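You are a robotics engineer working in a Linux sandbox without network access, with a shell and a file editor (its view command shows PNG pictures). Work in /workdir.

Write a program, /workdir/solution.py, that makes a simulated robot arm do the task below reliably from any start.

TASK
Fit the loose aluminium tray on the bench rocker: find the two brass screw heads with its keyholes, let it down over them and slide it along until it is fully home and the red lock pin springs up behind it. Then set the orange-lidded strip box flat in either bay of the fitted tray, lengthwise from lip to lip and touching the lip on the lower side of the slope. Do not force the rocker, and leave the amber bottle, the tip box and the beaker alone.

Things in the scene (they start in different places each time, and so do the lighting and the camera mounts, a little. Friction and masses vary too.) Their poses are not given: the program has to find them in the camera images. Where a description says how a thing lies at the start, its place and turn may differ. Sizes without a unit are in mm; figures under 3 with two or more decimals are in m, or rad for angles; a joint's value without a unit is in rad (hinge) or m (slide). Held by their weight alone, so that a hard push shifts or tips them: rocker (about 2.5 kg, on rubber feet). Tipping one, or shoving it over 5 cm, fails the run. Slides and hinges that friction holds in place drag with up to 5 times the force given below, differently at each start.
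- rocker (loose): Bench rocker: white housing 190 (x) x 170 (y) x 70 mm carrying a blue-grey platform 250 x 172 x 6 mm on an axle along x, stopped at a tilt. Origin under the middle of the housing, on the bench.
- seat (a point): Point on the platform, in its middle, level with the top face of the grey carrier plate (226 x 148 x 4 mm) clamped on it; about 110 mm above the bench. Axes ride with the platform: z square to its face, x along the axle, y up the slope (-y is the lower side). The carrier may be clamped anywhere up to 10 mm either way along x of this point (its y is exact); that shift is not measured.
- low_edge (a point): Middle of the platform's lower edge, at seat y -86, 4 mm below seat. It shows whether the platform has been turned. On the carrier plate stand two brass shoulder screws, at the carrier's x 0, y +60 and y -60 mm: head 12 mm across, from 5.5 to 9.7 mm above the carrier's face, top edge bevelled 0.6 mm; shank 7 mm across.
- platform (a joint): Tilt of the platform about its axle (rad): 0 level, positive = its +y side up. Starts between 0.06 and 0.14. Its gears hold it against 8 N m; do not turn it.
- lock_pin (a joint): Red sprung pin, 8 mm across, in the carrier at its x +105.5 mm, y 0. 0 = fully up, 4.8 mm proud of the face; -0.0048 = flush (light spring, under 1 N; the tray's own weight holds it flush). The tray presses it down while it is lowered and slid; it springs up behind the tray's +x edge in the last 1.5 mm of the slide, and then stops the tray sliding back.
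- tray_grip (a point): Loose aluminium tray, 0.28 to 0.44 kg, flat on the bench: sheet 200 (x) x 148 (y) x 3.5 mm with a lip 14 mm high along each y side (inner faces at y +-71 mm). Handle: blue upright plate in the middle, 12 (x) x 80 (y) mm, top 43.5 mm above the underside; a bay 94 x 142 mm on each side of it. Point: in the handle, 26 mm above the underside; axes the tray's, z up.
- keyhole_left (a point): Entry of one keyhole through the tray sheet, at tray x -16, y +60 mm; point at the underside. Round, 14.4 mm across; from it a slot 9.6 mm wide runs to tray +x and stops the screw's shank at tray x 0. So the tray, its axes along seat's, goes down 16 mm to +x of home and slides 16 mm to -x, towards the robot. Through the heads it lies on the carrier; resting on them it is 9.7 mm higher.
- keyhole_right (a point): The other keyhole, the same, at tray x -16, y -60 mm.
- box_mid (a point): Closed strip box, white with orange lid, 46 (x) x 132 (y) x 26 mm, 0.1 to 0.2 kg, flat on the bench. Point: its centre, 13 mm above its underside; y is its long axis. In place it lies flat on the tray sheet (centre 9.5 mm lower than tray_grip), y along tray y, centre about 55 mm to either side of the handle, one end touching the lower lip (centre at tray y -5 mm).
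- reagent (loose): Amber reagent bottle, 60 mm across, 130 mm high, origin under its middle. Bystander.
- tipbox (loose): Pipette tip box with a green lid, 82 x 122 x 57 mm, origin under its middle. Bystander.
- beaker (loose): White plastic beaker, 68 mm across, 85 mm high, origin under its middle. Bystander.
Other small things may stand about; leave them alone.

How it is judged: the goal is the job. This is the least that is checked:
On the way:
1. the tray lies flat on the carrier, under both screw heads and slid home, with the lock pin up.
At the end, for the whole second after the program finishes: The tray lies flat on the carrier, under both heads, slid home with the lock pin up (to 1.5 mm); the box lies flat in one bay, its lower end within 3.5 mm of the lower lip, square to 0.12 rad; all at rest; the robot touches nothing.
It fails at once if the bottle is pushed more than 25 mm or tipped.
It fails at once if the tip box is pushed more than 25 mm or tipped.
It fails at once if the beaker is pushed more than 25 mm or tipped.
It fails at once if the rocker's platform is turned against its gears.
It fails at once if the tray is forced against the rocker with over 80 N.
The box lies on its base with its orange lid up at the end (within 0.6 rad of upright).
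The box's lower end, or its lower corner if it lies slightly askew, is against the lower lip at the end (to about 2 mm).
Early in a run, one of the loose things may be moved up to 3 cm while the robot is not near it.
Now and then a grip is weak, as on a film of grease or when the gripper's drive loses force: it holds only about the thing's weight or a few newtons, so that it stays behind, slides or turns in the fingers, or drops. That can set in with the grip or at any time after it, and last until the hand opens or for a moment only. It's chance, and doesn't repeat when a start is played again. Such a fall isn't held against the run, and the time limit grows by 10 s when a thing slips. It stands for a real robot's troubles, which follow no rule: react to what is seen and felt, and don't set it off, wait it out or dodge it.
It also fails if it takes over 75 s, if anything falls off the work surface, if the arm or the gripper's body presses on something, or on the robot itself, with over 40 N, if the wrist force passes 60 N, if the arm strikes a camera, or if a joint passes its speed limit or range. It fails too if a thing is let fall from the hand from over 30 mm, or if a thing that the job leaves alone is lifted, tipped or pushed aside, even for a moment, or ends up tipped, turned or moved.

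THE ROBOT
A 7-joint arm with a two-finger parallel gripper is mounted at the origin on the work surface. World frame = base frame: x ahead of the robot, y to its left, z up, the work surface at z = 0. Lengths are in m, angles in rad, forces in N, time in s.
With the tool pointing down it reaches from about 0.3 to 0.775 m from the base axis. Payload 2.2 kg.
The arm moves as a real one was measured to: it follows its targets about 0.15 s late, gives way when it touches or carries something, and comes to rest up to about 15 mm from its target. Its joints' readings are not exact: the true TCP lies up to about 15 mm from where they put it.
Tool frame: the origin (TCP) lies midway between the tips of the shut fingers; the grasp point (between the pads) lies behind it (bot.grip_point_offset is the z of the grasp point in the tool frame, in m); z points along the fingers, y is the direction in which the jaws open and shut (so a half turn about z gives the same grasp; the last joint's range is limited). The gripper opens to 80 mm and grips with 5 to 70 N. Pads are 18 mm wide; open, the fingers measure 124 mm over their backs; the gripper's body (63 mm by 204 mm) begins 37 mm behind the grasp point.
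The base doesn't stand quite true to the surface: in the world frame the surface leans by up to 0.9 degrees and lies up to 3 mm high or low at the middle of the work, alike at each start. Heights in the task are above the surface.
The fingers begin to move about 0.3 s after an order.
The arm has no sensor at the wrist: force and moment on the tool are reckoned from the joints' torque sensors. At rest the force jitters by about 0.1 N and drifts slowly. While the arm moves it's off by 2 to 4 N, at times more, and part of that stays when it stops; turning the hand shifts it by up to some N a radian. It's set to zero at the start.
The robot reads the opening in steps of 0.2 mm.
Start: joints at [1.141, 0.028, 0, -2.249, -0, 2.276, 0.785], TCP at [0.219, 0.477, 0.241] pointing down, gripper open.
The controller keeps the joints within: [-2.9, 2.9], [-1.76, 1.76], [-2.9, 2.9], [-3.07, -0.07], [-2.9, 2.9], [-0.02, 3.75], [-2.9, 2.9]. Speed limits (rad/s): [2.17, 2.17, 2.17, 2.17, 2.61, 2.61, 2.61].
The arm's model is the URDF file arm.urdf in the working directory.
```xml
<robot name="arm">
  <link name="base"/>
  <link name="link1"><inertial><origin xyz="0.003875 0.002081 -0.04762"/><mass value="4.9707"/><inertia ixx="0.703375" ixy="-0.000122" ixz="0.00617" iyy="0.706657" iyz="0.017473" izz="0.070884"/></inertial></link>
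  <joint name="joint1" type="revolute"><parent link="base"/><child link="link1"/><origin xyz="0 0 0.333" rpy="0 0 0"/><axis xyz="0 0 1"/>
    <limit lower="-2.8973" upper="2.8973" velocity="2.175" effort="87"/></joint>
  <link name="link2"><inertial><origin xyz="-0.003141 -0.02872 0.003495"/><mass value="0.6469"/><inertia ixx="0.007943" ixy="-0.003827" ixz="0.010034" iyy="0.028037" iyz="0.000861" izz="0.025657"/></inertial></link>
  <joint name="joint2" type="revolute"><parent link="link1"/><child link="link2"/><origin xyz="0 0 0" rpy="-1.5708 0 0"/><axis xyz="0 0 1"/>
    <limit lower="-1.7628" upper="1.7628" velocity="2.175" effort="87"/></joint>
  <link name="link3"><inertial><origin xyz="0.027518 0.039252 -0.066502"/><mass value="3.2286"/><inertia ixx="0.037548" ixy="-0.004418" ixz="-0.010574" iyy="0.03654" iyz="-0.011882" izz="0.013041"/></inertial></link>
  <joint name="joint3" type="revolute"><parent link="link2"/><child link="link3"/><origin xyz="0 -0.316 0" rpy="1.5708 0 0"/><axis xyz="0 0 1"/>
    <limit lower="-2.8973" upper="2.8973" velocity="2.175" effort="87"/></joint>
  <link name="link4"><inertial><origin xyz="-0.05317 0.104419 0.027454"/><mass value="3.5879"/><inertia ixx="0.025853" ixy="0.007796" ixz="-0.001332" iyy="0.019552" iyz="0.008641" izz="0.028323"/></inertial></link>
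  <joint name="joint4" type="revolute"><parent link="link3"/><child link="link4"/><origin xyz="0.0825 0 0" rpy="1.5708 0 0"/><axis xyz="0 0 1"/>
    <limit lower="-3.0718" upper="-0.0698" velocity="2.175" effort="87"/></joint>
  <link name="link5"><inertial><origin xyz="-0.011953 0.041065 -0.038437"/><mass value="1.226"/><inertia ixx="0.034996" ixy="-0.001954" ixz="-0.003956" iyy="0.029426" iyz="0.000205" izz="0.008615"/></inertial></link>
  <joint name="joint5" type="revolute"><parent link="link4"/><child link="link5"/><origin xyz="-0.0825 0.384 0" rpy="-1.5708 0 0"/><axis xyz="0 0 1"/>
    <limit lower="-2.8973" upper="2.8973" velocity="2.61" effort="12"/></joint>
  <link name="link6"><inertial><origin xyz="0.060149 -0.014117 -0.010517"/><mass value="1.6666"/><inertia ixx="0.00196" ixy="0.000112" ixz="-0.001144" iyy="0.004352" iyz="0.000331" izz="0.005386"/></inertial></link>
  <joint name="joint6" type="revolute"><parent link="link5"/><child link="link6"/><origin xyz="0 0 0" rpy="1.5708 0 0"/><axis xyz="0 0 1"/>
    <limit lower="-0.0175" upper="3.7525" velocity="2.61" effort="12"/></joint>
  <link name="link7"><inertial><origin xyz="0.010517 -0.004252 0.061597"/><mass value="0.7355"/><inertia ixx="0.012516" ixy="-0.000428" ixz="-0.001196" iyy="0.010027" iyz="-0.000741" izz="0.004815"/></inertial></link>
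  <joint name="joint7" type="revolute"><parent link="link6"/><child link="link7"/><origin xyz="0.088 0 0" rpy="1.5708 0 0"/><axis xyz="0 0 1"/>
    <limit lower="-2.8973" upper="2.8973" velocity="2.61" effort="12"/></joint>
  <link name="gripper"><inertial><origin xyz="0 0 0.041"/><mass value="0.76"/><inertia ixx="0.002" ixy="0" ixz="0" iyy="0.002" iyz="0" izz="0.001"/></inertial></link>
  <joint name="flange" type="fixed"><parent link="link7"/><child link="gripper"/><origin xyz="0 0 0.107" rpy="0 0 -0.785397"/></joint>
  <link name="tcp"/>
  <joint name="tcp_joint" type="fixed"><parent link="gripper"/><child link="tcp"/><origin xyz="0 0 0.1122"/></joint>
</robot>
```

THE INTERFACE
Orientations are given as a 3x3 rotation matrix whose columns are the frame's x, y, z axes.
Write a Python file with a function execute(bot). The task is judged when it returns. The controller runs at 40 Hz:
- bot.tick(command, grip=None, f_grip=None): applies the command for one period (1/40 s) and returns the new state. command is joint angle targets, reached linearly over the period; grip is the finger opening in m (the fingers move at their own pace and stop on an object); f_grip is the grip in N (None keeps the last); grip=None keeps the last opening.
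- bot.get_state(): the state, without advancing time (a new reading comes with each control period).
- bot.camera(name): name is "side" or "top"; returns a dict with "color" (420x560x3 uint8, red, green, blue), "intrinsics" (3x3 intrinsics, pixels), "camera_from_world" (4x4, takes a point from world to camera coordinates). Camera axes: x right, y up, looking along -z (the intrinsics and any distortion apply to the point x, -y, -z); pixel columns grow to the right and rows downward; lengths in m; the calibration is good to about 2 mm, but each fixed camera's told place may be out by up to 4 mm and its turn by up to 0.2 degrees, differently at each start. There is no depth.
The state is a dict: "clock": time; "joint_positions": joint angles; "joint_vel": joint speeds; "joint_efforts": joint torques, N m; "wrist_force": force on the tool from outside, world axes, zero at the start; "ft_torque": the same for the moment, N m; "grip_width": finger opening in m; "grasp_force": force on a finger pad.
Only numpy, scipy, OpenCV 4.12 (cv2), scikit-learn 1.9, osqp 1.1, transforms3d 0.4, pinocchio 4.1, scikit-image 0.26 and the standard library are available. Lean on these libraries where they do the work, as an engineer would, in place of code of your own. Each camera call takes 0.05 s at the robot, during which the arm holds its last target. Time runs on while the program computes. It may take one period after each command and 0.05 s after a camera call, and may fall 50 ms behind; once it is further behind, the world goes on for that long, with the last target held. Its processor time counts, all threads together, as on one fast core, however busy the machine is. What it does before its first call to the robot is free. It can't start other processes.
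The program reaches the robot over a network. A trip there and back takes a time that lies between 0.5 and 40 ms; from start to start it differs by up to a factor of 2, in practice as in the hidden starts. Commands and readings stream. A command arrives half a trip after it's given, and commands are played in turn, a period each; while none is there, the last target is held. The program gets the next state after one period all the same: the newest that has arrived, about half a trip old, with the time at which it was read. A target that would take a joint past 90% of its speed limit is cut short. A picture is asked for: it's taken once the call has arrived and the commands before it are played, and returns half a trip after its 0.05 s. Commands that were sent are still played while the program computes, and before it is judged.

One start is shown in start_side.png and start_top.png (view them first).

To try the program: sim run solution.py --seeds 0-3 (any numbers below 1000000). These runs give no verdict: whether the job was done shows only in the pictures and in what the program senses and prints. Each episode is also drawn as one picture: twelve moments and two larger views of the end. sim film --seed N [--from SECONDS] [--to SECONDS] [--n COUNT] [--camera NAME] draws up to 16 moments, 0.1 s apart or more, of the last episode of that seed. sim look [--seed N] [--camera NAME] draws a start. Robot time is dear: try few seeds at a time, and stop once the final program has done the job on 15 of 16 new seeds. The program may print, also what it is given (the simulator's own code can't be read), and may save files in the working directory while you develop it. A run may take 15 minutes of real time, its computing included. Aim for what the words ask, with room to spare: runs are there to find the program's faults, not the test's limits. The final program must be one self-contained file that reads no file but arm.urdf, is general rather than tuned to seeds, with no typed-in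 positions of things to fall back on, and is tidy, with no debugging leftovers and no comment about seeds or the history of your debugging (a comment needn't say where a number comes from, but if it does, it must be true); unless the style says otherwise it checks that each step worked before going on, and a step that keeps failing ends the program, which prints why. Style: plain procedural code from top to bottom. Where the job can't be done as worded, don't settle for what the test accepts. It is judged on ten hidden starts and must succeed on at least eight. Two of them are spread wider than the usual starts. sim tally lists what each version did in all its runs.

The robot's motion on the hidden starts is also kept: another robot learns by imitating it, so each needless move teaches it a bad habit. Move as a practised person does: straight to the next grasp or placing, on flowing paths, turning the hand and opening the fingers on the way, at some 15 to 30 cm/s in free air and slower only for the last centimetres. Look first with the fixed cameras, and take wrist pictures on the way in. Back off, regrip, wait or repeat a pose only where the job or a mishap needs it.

View /workdir/start_side.png

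View /workdir/start_top.png

```bash
cd /workdir; ls -la; sim --help; nproc; python3 --version; which python python3; python3 -c "import matplotlib; print(matplotlib.__version__)"
```

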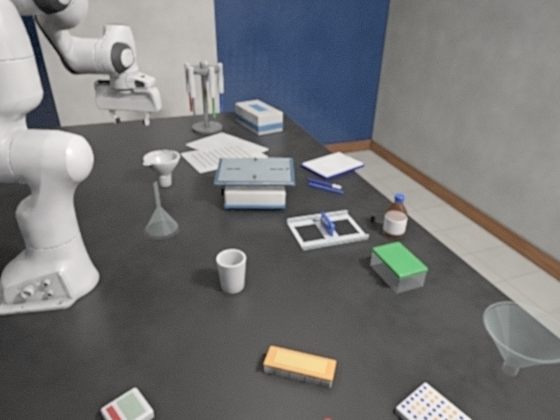

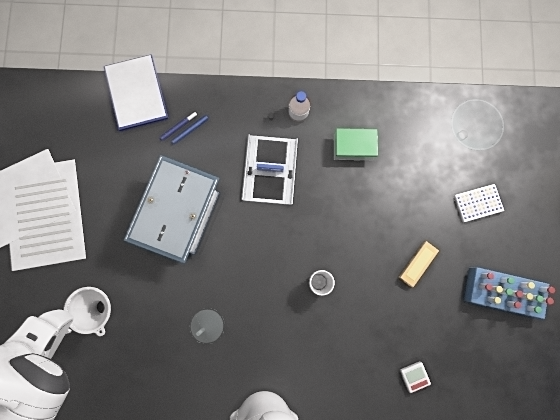

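```text
total 600
drwxr-xr-x  3 agent agent   4096 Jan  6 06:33 .
drwxr-xr-x 23 root  root    4096 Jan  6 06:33 ..
-rw-r--r--  1 agent agent   3571 Jan  1  1970 arm.urdf
drwxr-xr-x  2 agent agent   4096 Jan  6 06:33 pics
-rw-r--r--  1 agent agent 305750 Jan  1  1970 start_side.png
-rw-r--r--  1 agent agent 287118 Jan  1  1970 start_top.png
usage: sim [-h] {run,look,film,tally} ...

positional arguments:
  {run,look,film,tally}

options:
  -h, --help            show this help message and exit
4
Python 3.13.15
/bin/python
/bin/python3
Traceback (most recent call last):
  File "<string>", line 1, in <module>
    import matplotlib; print(matplotlib.__version__)
    ^^^^^^^^^^^^^^^^^
ModuleNotFoundError: No module named 'matplotlib'
```

```bash
cd /workdir; for c in run look film tally; do sim $c --help; done; ls pics; cat arm.urdf | head -5; python -c "
import cv2
for n in ['side','top']:
    im=cv2.imread(f'start_{n}.png'); print(im.shape)
im=cv2.imread('start_top.png')[120:290,110:320]
cv2.imwrite('/tmp/a.png',cv2.resize(im,None,fx=6,fy=6,interpolation=cv2.INTER_CUBIC))
im=cv2.imread('start_side.png')[140:270,200:390]
cv2.imwrite('/tmp/b.png',cv2.resize(im,None,fx=6,fy=6,interpolation=cv2.INTER_CUBIC))
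"
```

View /tmp/a.png

View /tmp/b.png

```text
usage: sim run [-h] [--seeds SEEDS] [--film] program

positional arguments:
  program

options:
  -h, --help     show this help message and exit
  --seeds SEEDS
  --film
usage: sim look [-h] [--seed SEED] [--camera CAMERA]

options:
  -h, --help       show this help message and exit
  --seed SEED
  --camera CAMERA
usage: sim film [-h] [--seed SEED] [--from START] [--to STOP] [--n N]
                [--camera CAMERA]

options:
  -h, --help       show this help message and exit
  --seed SEED
  --from START
  --to STOP
  --n N
  --camera CAMERA
usage: sim tally [-h] [program]

positional arguments:
  program

options:
  -h, --help  show this help message and exit
<robot name="arm">
  <link name="base"/>
  <link name="link1"><inertial><origin xyz="0.003875 0.002081 -0.04762"/><mass value="4.9707"/><inertia ixx="0.703375" ixy="-0.000122" ixz="0.00617" iyy="0.706657" iyz="0.017473" izz="0.070884"/></inertial></link>
  <joint name="joint1" type="revolute"><parent link="base"/><child link="link1"/><origin xyz="0 0 0.333" rpy="0 0 0"/><axis xyz="0 0 1"/>
    <limit lower="-2.8973" upper="2.8973" velocity="2.175" effort="87"/></joint>
(420, 560, 3)
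(420, 560, 3)
```

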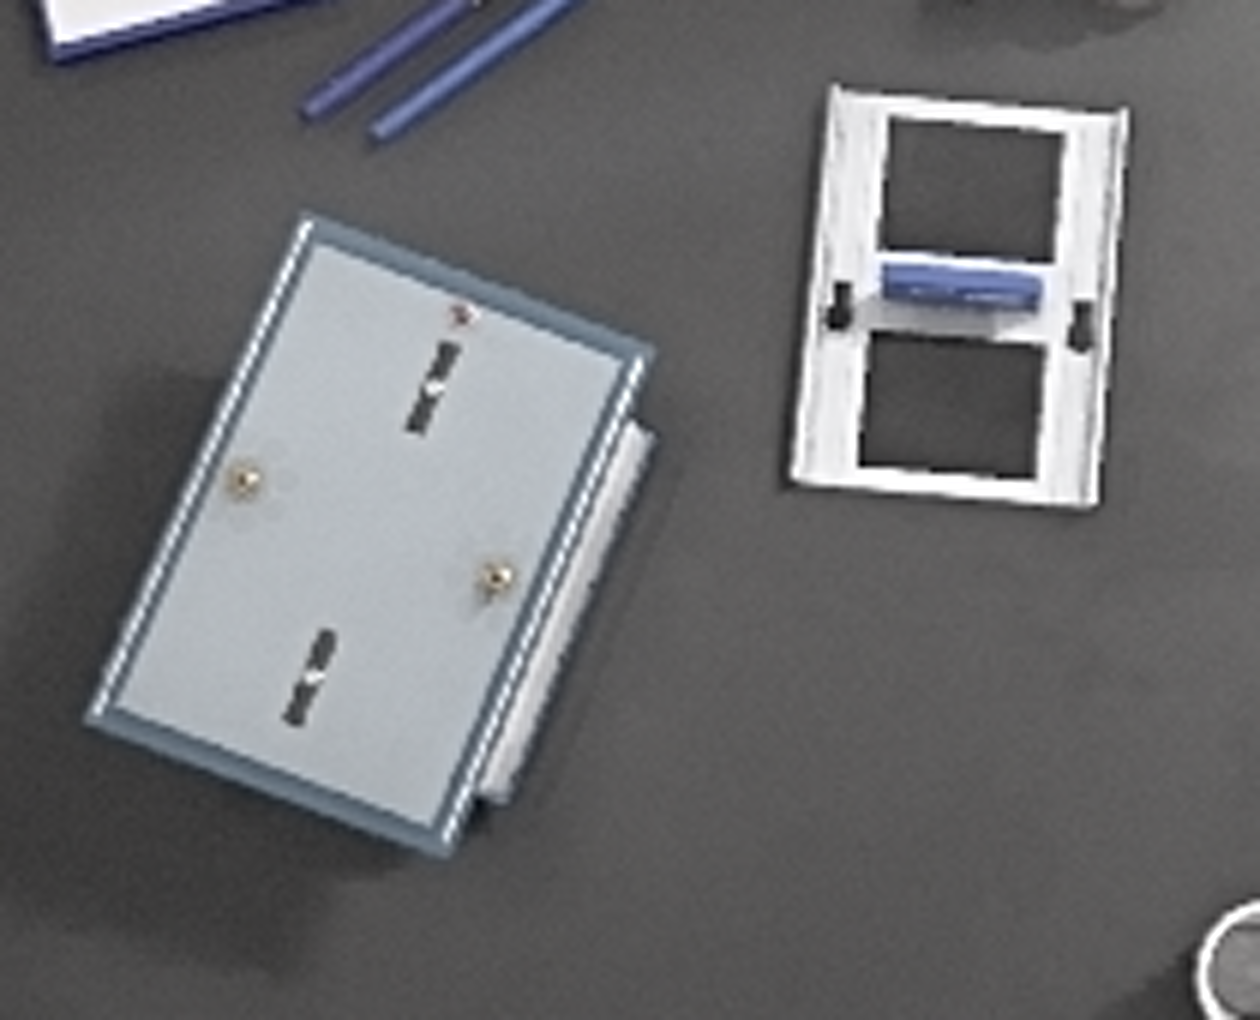

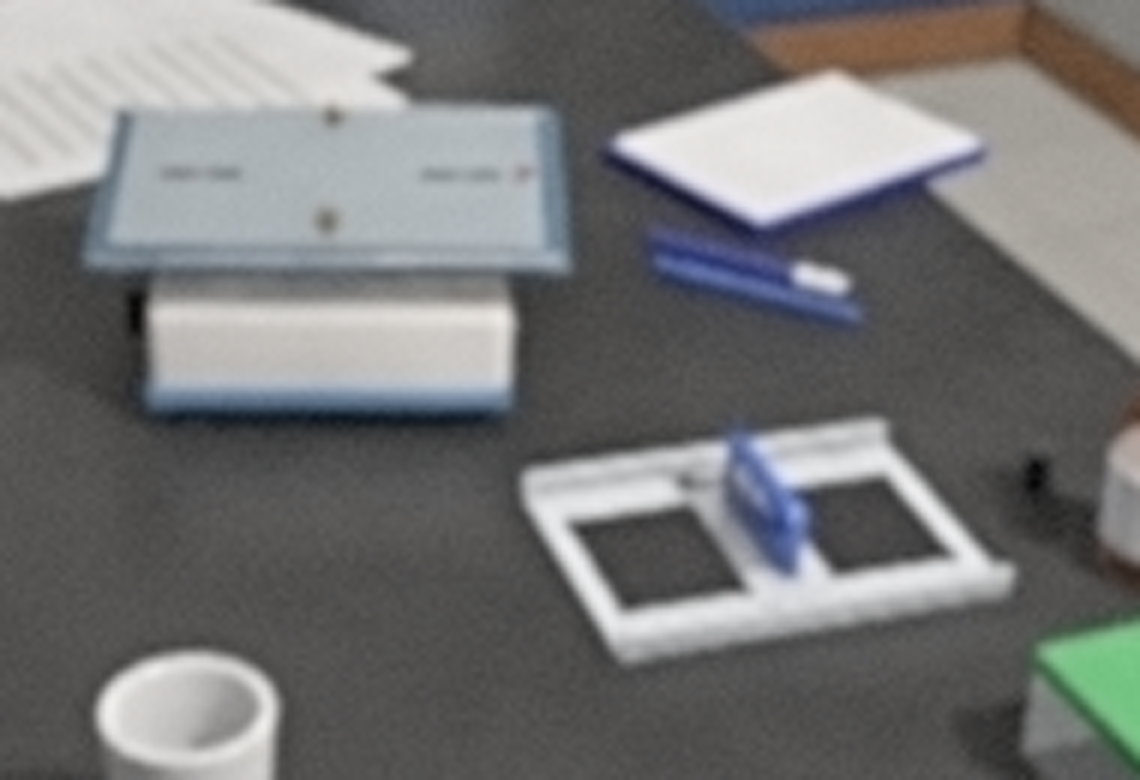

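```bash
cd /workdir; mkdir -p dev data; cat > dev/snap.py <<'E'
import numpy as np, pickle, os, time
def execute(bot):
    s=bot.get_state()
    a=bot.camera('top'); b=bot.camera('side')
    n=len([f for f in os.listdir('data') if f.startswith('snap')])
    print(s, bot.grip_point_offset, [x for x in dir(bot) if not x.startswith('_')])
    for c in (a,b): print({k:v for k,v in c.items() if k!='color'})
    pickle.dump(dict(top=a,side=b,s=s),open('data/snap_%d.pkl'%int(time.time()*1000),'wb'))
E
time sim run dev/snap.py --seeds 0-1; ls data pics
```

```text
seed 0: ran (1.41 s)
  peaks (forces smoothed over 0.04 s; joint_speed as a share of its limit): {'wrist_N': 0.04, 'joint_speed': 0.0}
  printed:
    {'clock': 0.0, 'joint_positions': array([ 1.14089848e+00,  3.18775715e-02,  1.03070132e-04, -2.24842264e+00,
           -3.25074522e-08,  2.27643544e+00,  7.85403112e-01]), 'joint_vel': array([-1.59134855e-03, -9.73144644e-04, -1.10659539e-03, -7.63751887e-05,
            6.17887722e-04,  2.30302318e-03,  3.97871871e-04]), 'joint_efforts': array([  0.19186847, -30.50498426,   0.23574931,  21.34610072,
             0.46580322,   2.42627115,  -0.08874345]), 'wrist_force': array([0., 0., 0.]), 'ft_torque': array([-0.00189632, -0.00122661, -0.00285237]), 'grasp_force': 0.0, 'grip_width': 0.080605} -0.0088 ['IKError', 'camera', 'get_state', 'grip_point_offset', 'tick']
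    {'intrinsics': array([[425.623439  ,   0.        , 281.36320638],
           [  0.        , 425.623439  , 209.51956134],
           [  0.        ,   0.        ,   1.        ]]), 'camera_from_world': array([[-0.00588365, -0.99997928, -0.00261382, -0.02562632],
           [ 0.98456433, -0.00625015,  0.17491147, -0.58085679],
           [-0.17492418, -0.00154435,  0.9845807 , -1.12785544],
           [ 0.        ,  0.        ,  0.        ,  1.        ]])}
    {'intrinsics': array([[418.84670096,   0.        , 286.66152259],
           [  0.        , 418.84670096, 208.07344557],
           [  0.        ,   0.        ,   1.        ]]), 'camera_from_world': array([[ 0.92000799, -0.3915711 ,  0.01604263, -0.54448634],
           [ 0.17595505,  0.44929651,  0.87588382, -0.16622137],
           [-0.35017869, -0.80299734,  0.48225529, -1.00558367],
           [ 0.        ,  0.        ,  0.        ,  1.        ]])}
seed 1: ran (1.41 s)
  peaks (forces smoothed over 0.04 s; joint_speed as a share of its limit): {'wrist_N': 0.04, 'joint_speed': 0.0}
  printed:
    {'clock': 0.0, 'joint_positions': array([ 1.14090048e+00,  3.18793994e-02,  1.00288683e-04, -2.24842462e+00,
            5.30902402e-07,  2.27644071e+00,  7.85399170e-01]), 'joint_vel': array([-0.00136317, -0.00039366,  0.00187041,  0.00127351,  0.00081376,
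            0.00111861,  0.00084491]), 'joint_efforts': array([  0.19283723, -30.49777575,   0.2392147 ,  21.35468166,
             0.47222448,   2.42903973,  -0.08885631]), 'wrist_force': array([0., 0., 0.]), 'ft_torque': array([ 0.00281474, -0.00644   ,  0.00190534]), 'grasp_force': 0.0, 'grip_width': 0.080605} -0.0088 ['IKError', 'camera', 'get_state', 'grip_point_offset', 'tick']
    {'intrinsics': array([[425.623439  ,   0.        , 281.36320638],
           [  0.        , 425.623439  , 209.51956134],
           [  0.        ,   0.        ,   1.        ]]), 'camera_from_world': array([[-0.01990989, -0.99977263, -0.00763383, -0.0047011 ],
           [ 0.98287413, -0.02097129,  0.18308101, -0.5795294 ],
           [-0.18319947, -0.00385798,  0.98306819, -1.14792097],
           [ 0.        ,  0.        ,  0.        ,  1.        ]])}
    {'intrinsics': array([[418.84670096,   0.        , 286.66152259],
           [  0.        , 418.84670096, 208.07344557],
           [  0.        ,   0.        ,   1.        ]]), 'camera_from_world': array([[ 0.91355003, -0.40638121, -0.01675258, -0.52969662],
           [ 0.21396245,  0.44514531,  0.8695204 , -0.19153807],
           [-0.34589942, -0.79793481,  0.49361283, -1.00451075],
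           [ 0.        ,  0.        ,  0.        ,  1.        ]])}
2 run
data:
snap_1799217246630.pkl
snap_1799217246924.pkl

pics:

real	0m6.026s
user	0m0.038s
sys	0m0.011s
```

```bash
cd /workdir; sed -i '/print/d' dev/snap.py; sim run dev/snap.py --seeds 2-39 | tail -3; python -c "
import pickle,glob,cv2,numpy as np
fs=sorted(glob.glob('data/snap*'))
D=[pickle.load(open(f,'rb')) for f in fs]
print(len(D))
for k in range(2):
  for cam in ['top','side']:
    ims=[d[cam]['color'][:,:,::-1] for d in D[k*12:k*12+12]]
    cv2.imwrite(f'/tmp/{cam}{k}.png',np.vstack([np.hstack(ims[i*3:i*3+3]) for i in range(4)]))
"; ls pics
```

View /tmp/top0.png

View /tmp/side0.png

View /tmp/top1.png

```text
seed 39: ran (1.41 s)
  peaks (forces smoothed over 0.04 s; joint_speed as a share of its limit): {'wrist_N': 0.04, 'joint_speed': 0.0}
38 run
40
```

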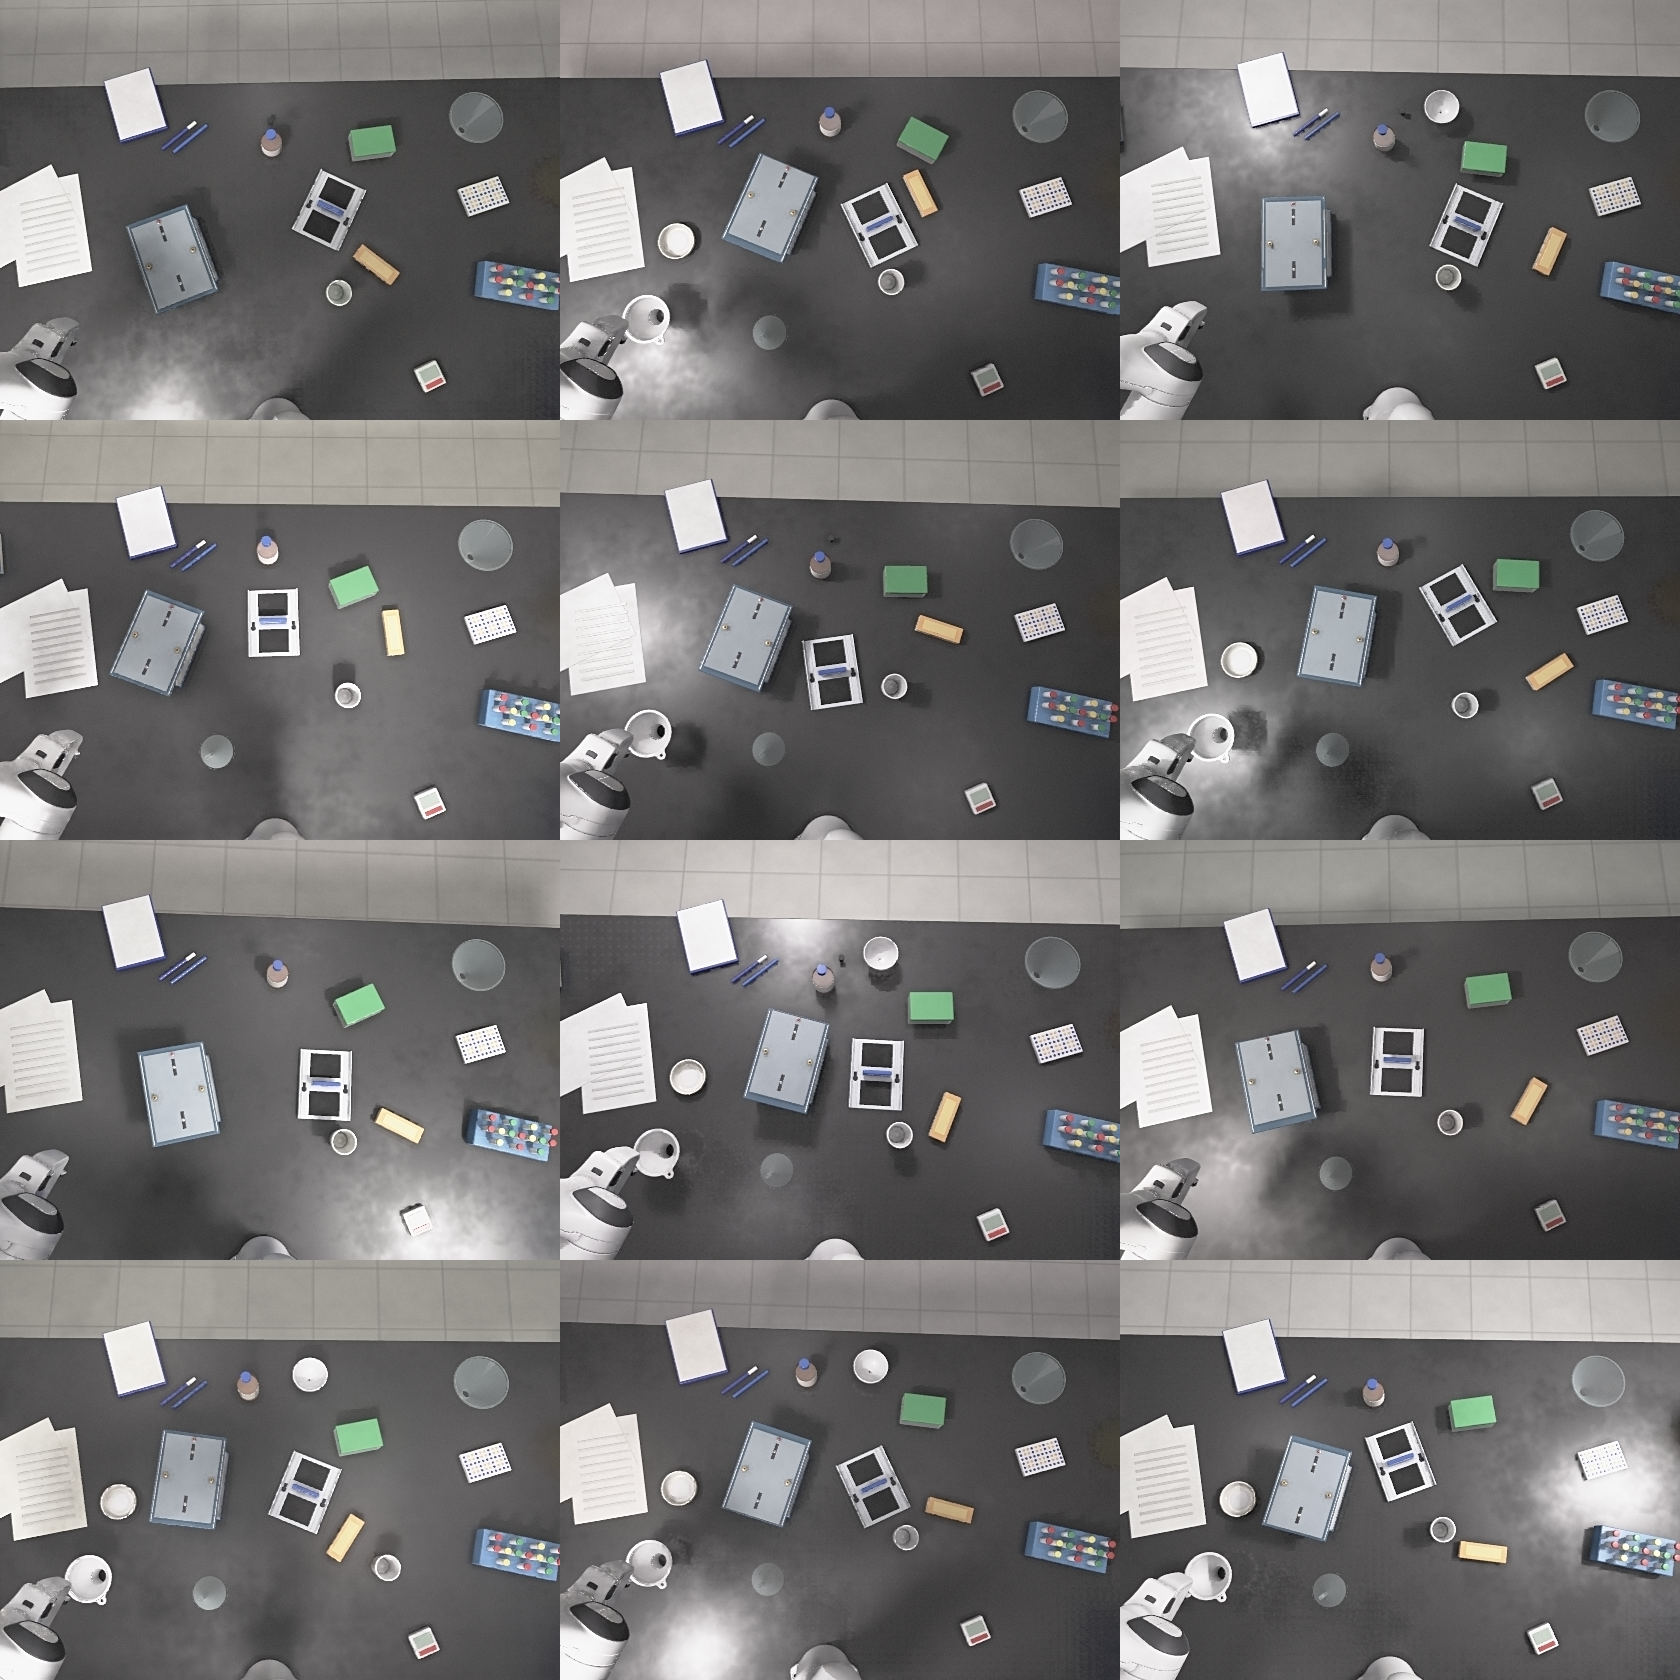

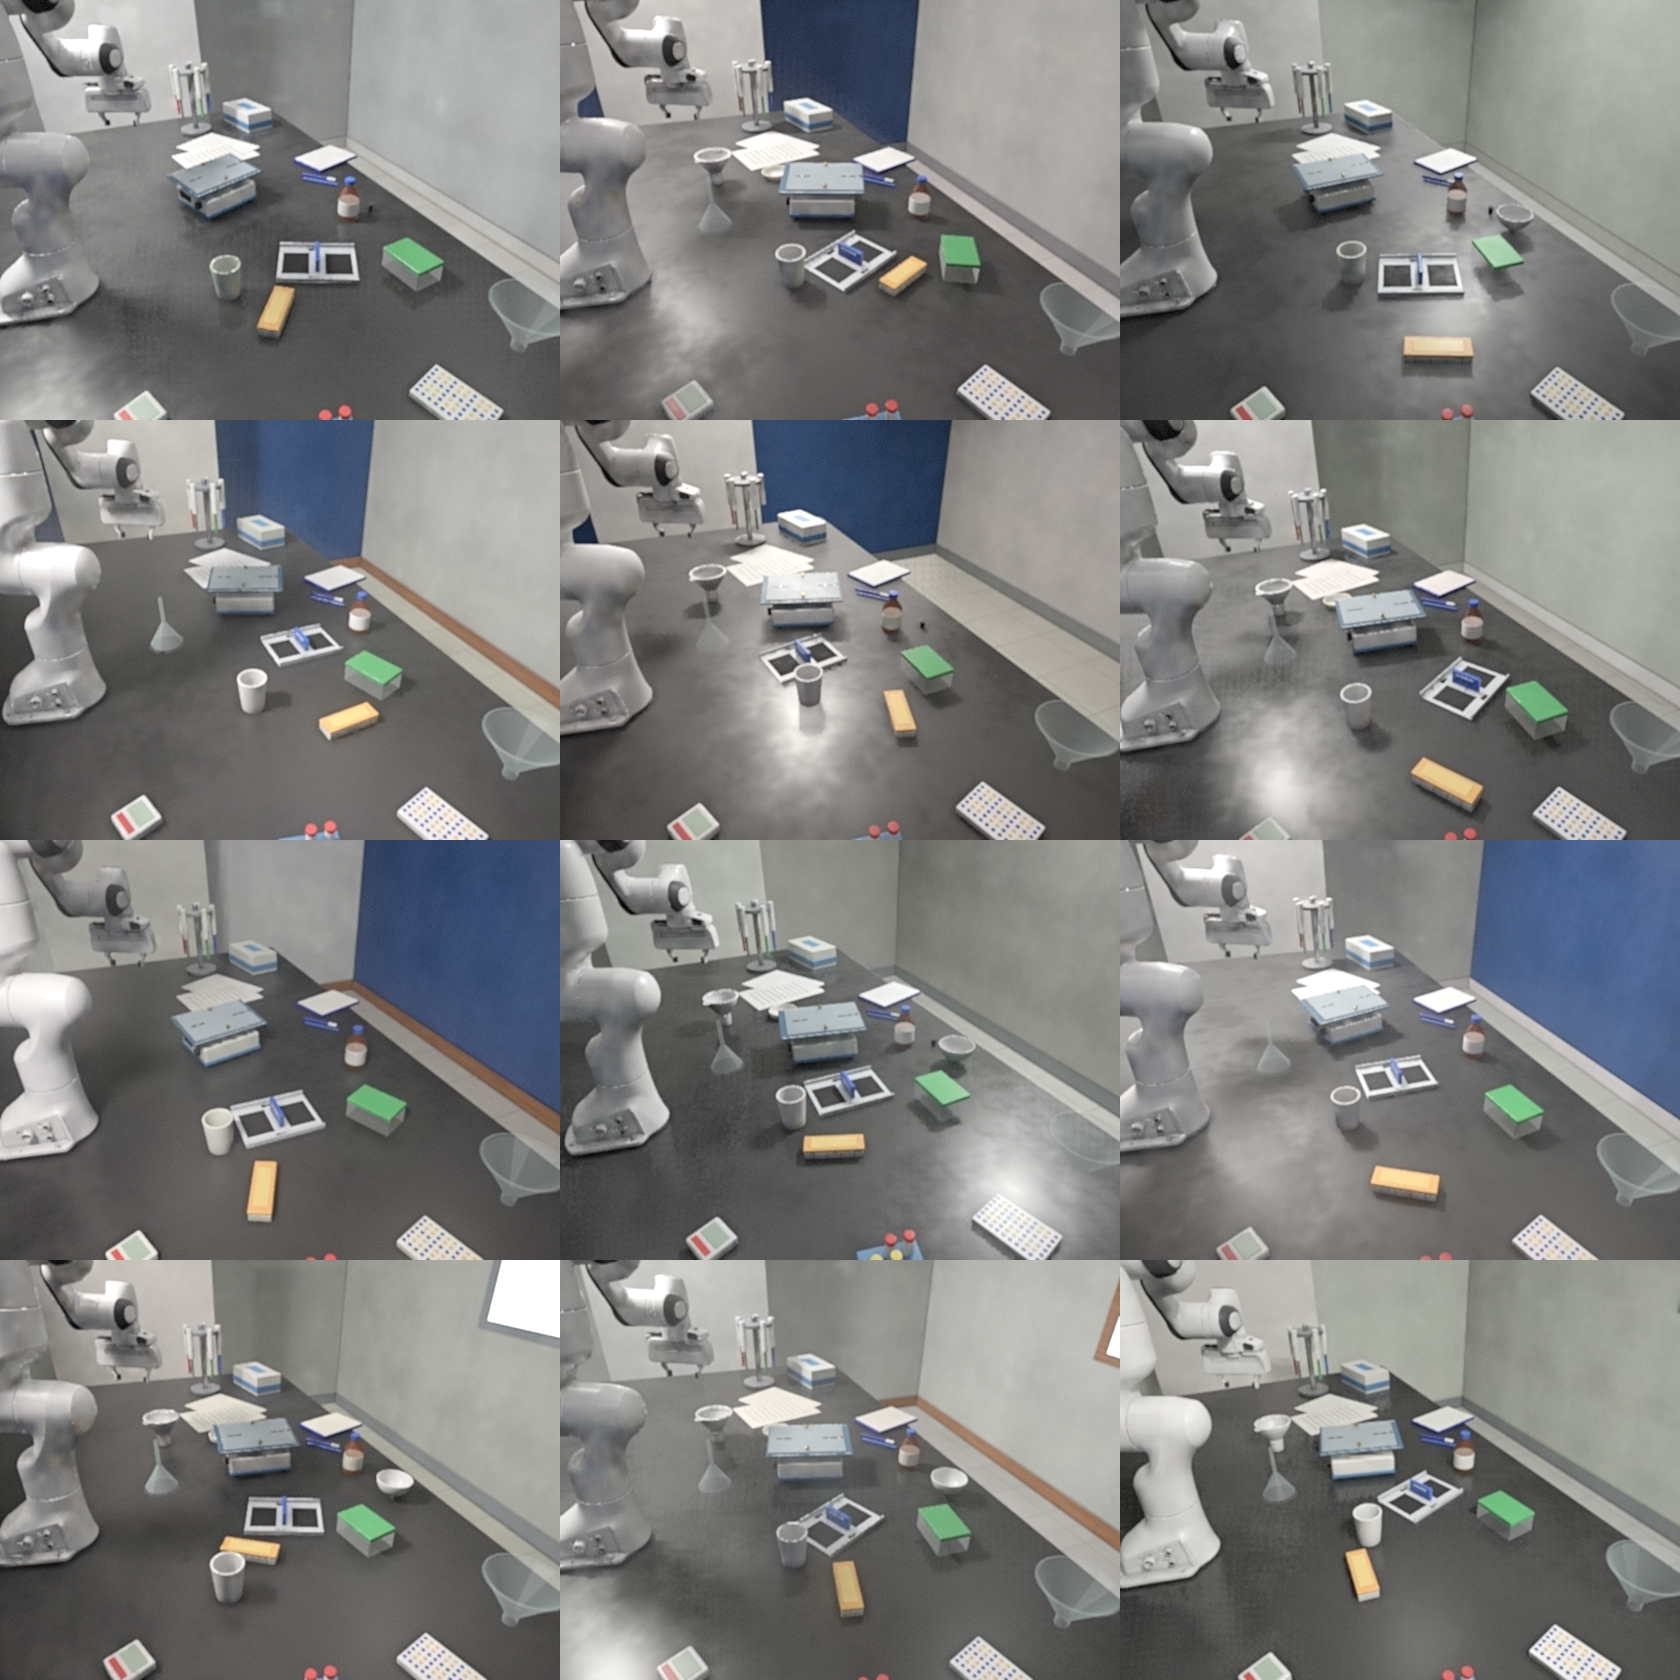

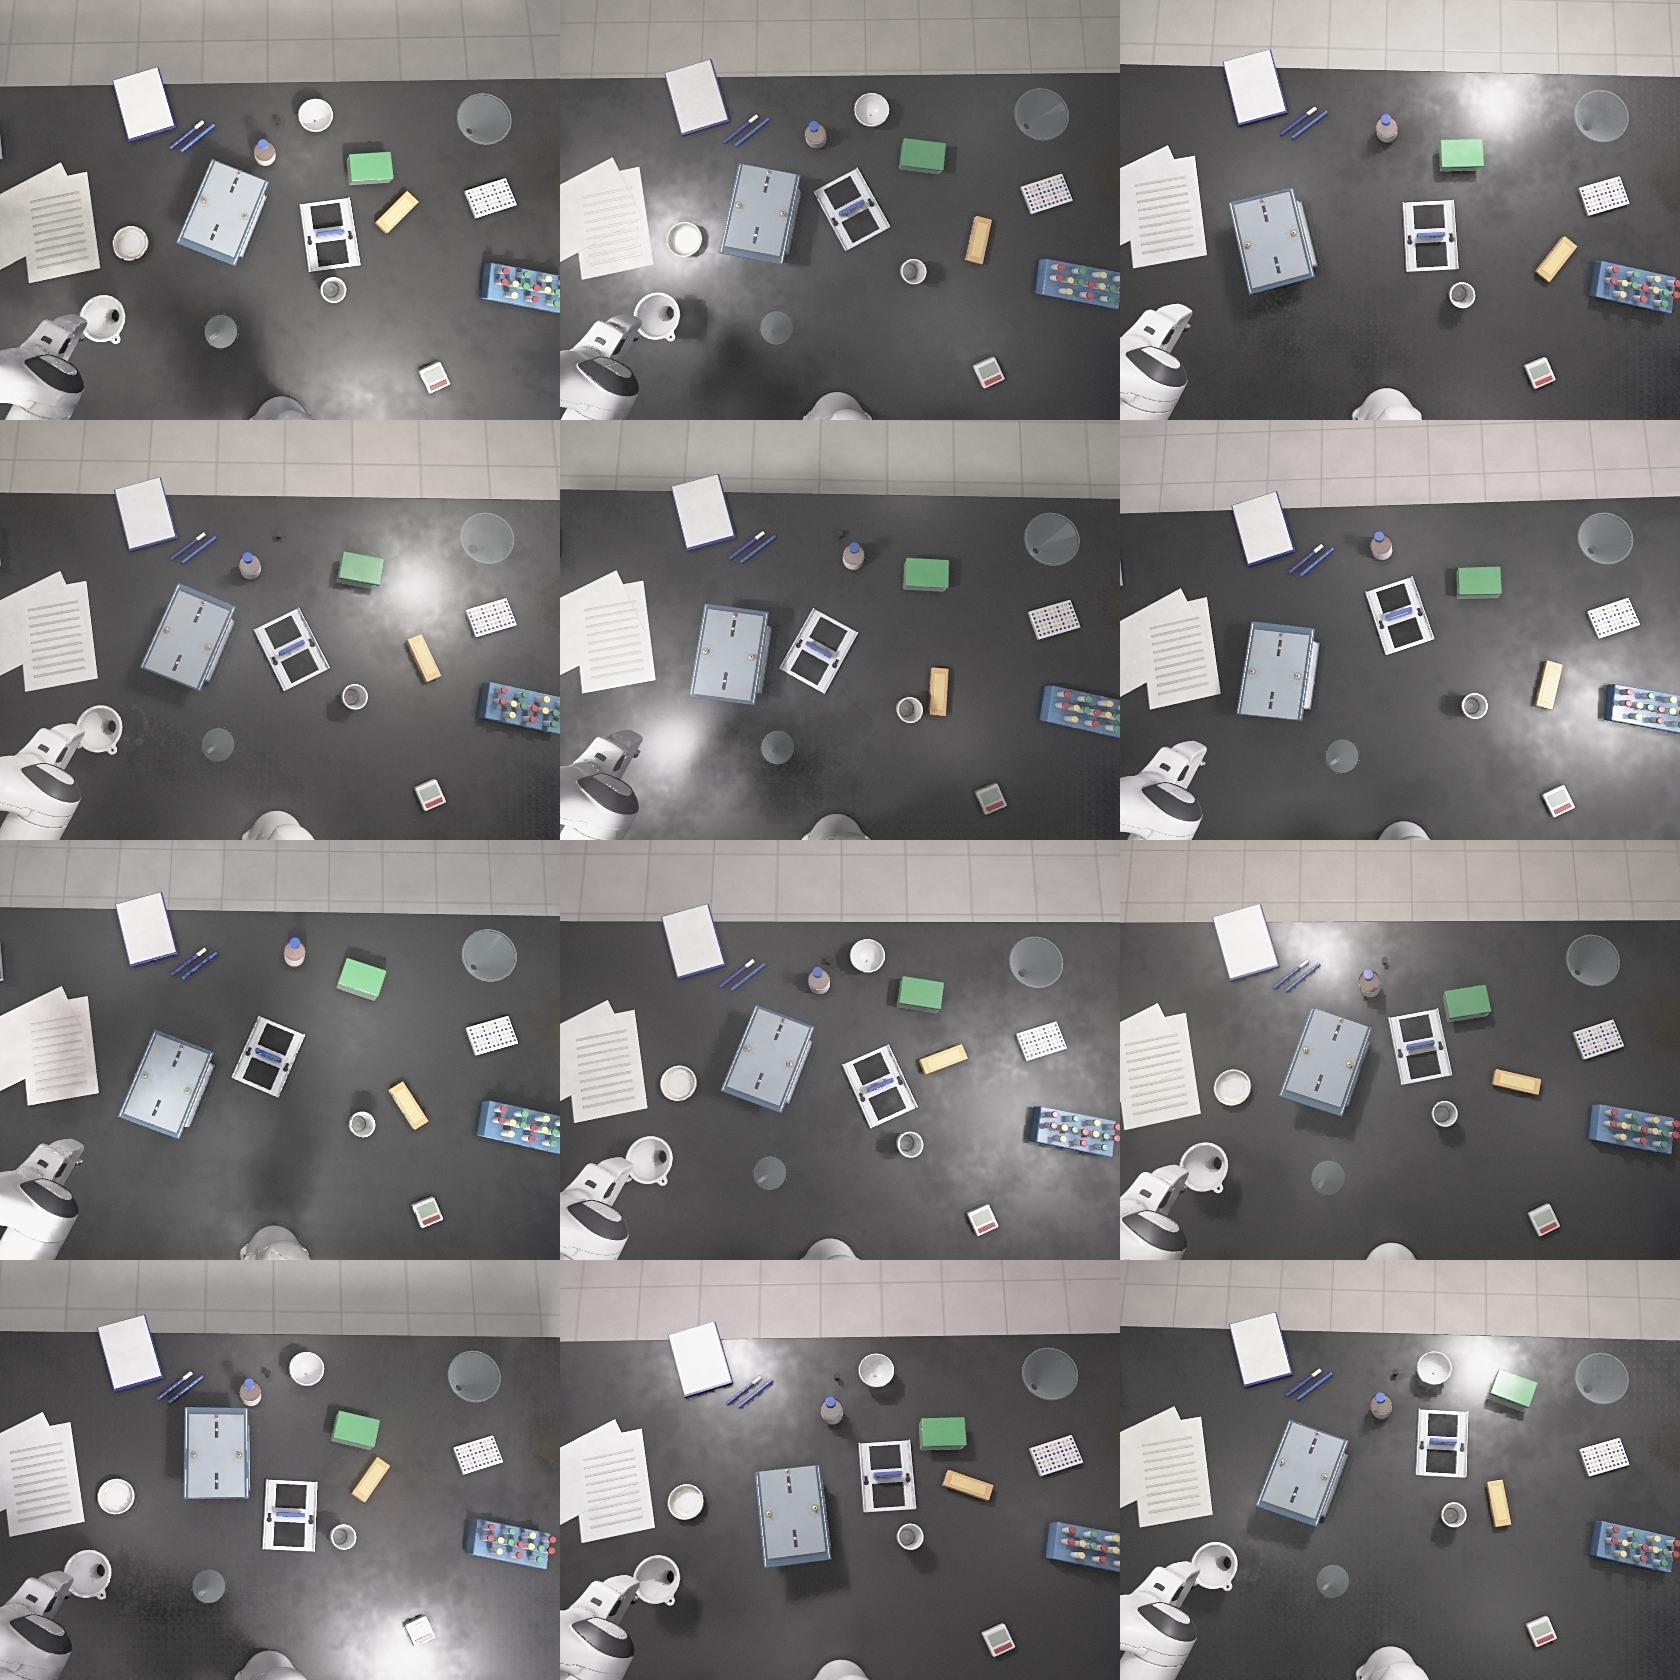

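```bash
cd /workdir; cat > dev/common.py <<'E'
import pickle,glob,cv2,numpy as np,pinocchio as pin
M=pin.buildModelFromUrdf('/workdir/arm.urdf'); MD=M.createData(); F=M.getFrameId('tcp')
def fk(q):
    pin.framesForwardKinematics(M,MD,np.array(q)); return MD.oMf[F].homogeneous.copy()
def proj(c,P):
    P=np.atleast_2d(P); T=c['camera_from_world']; p=(P@T[:3,:3].T+T[:3,3])*[1,-1,-1]; u=p@c['intrinsics'].T; return u[:,:2]/u[:,2:]
def snaps(): return [pickle.load(open(f,'rb')) for f in sorted(glob.glob('/workdir/data/snap*'))]
def crop(c,centre,half,z):
    u=np.round(centre).astype(int); im=cv2.copyMakeBorder(c['color'][:,:,::-1],200,200,200,200,0)
    im=im[u[1]+200-half:u[1]+200+half,u[0]+200-half:u[0]+200+half]
    im=cv2.resize(im,None,fx=z,fy=z,interpolation=cv2.INTER_CUBIC)
    return im,(lambda p:(np.asarray(p)-u+half+0.5)*z-0.5)
def grid(ims,n):
    ims=list(ims)
    while len(ims)%n: ims.append(ims[0]*0)
    return np.vstack([np.hstack(ims[i:i+n]) for i in range(0,len(ims),n)])
def xf(T,P): return np.atleast_2d(P)@T[:3,:3].T+T[:3,3]
E
cd dev; python -c "
from common import *
D=snaps(); ims=[]
for d in D[:12]:
    T=fk(d['s']['joint_positions']); c=d['side']
    im,f=crop(c,proj(c,xf(T,[0,0,-.04]))[0],42,5)
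    for p in f(proj(c,xf(T,[[0,.04,0],[0,-.04,0],[.0315,.102,-.046],[-.0315,.102,-.046],[.0315,-.102,-.046],[-.0315,-.102,-.046]]))): cv2.circle(im,tuple(np.round(p).astype(int)),2,(0,0,255),-1)
    ims.append(im)
    print(d['s']['joint_positions'].round(4), [np.linalg.inv(d[k]['camera_from_world'])[:3,3].round(3) for k in ('top','side')])
print(T.round(3))
cv2.imwrite('/tmp/a.png',grid(ims,4))
"
```

View /tmp/a.png

```text
[ 1.1409e+00  3.1900e-02  1.0000e-04 -2.2484e+00  0.0000e+00  2.2764e+00
  7.8540e-01] [array([ 0.359, -0.021,  1.235]), array([ 0.177, -0.932,  0.654])]
[ 1.1409e+00  3.1900e-02  1.0000e-04 -2.2484e+00 -0.0000e+00  2.2764e+00
  7.8540e-01] [array([ 0.374, -0.031,  1.212]), array([ 0.178, -0.946,  0.639])]
[ 1.1409e+00  3.1900e-02  1.0000e-04 -2.2484e+00  0.0000e+00  2.2764e+00
  7.8540e-01] [array([ 0.382, -0.02 ,  1.239]), array([ 0.158, -0.924,  0.639])]
[ 1.1409e+00  3.1900e-02  1.0000e-04 -2.2484e+00  0.0000e+00  2.2764e+00
  7.8540e-01] [array([ 0.36 , -0.034,  1.239]), array([ 0.193, -0.958,  0.668])]
[ 1.1409e+00  3.1900e-02  1.0000e-04 -2.2484e+00 -0.0000e+00  2.2764e+00
  7.8540e-01] [array([ 0.369, -0.003,  1.238]), array([ 0.173, -0.929,  0.675])]
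[ 1.1409e+00  3.1900e-02  1.0000e-04 -2.2484e+00  0.0000e+00  2.2764e+00
  7.8540e-01] [array([ 0.368, -0.009,  1.226]), array([ 0.162, -0.935,  0.658])]
[ 1.1409e+00  3.1900e-02  1.0000e-04 -2.2484e+00  0.0000e+00  2.2764e+00
  7.8540e-01] [array([ 0.39 , -0.011,  1.229]), array([ 0.193, -0.943,  0.677])]
[ 1.1409e+00  3.1900e-02  1.0000e-04 -2.2484e+00  0.0000e+00  2.2764e+00
  7.8540e-01] [array([ 0.357, -0.03 ,  1.218]), array([ 0.16 , -0.951,  0.658])]
[ 1.1409e+00  3.1900e-02  1.0000e-04 -2.2484e+00 -0.0000e+00  2.2764e+00
  7.8540e-01] [array([ 0.367, -0.022,  1.238]), array([ 0.191, -0.93 ,  0.663])]
[ 1.1409e+00  3.1900e-02  1.0000e-04 -2.2484e+00 -0.0000e+00  2.2764e+00
  7.8540e-01] [array([ 0.396, -0.035,  1.227]), array([ 0.179, -0.947,  0.651])]
[ 1.1409e+00  3.1900e-02  1.0000e-04 -2.2484e+00  0.0000e+00  2.2764e+00
  7.8540e-01] [array([ 0.395, -0.029,  1.245]), array([ 0.195, -0.929,  0.677])]
[ 1.1409e+00  3.1900e-02  1.0000e-04 -2.2484e+00  0.0000e+00  2.2764e+00
  7.8540e-01] [array([ 0.379, -0.014,  1.228]), array([ 0.161, -0.929,  0.67 ])]
[[ 0.417  0.909 -0.002  0.219]
 [ 0.909 -0.417 -0.004  0.477]
 [-0.004 -0.    -1.     0.239]
 [ 0.     0.     0.     1.   ]]
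```

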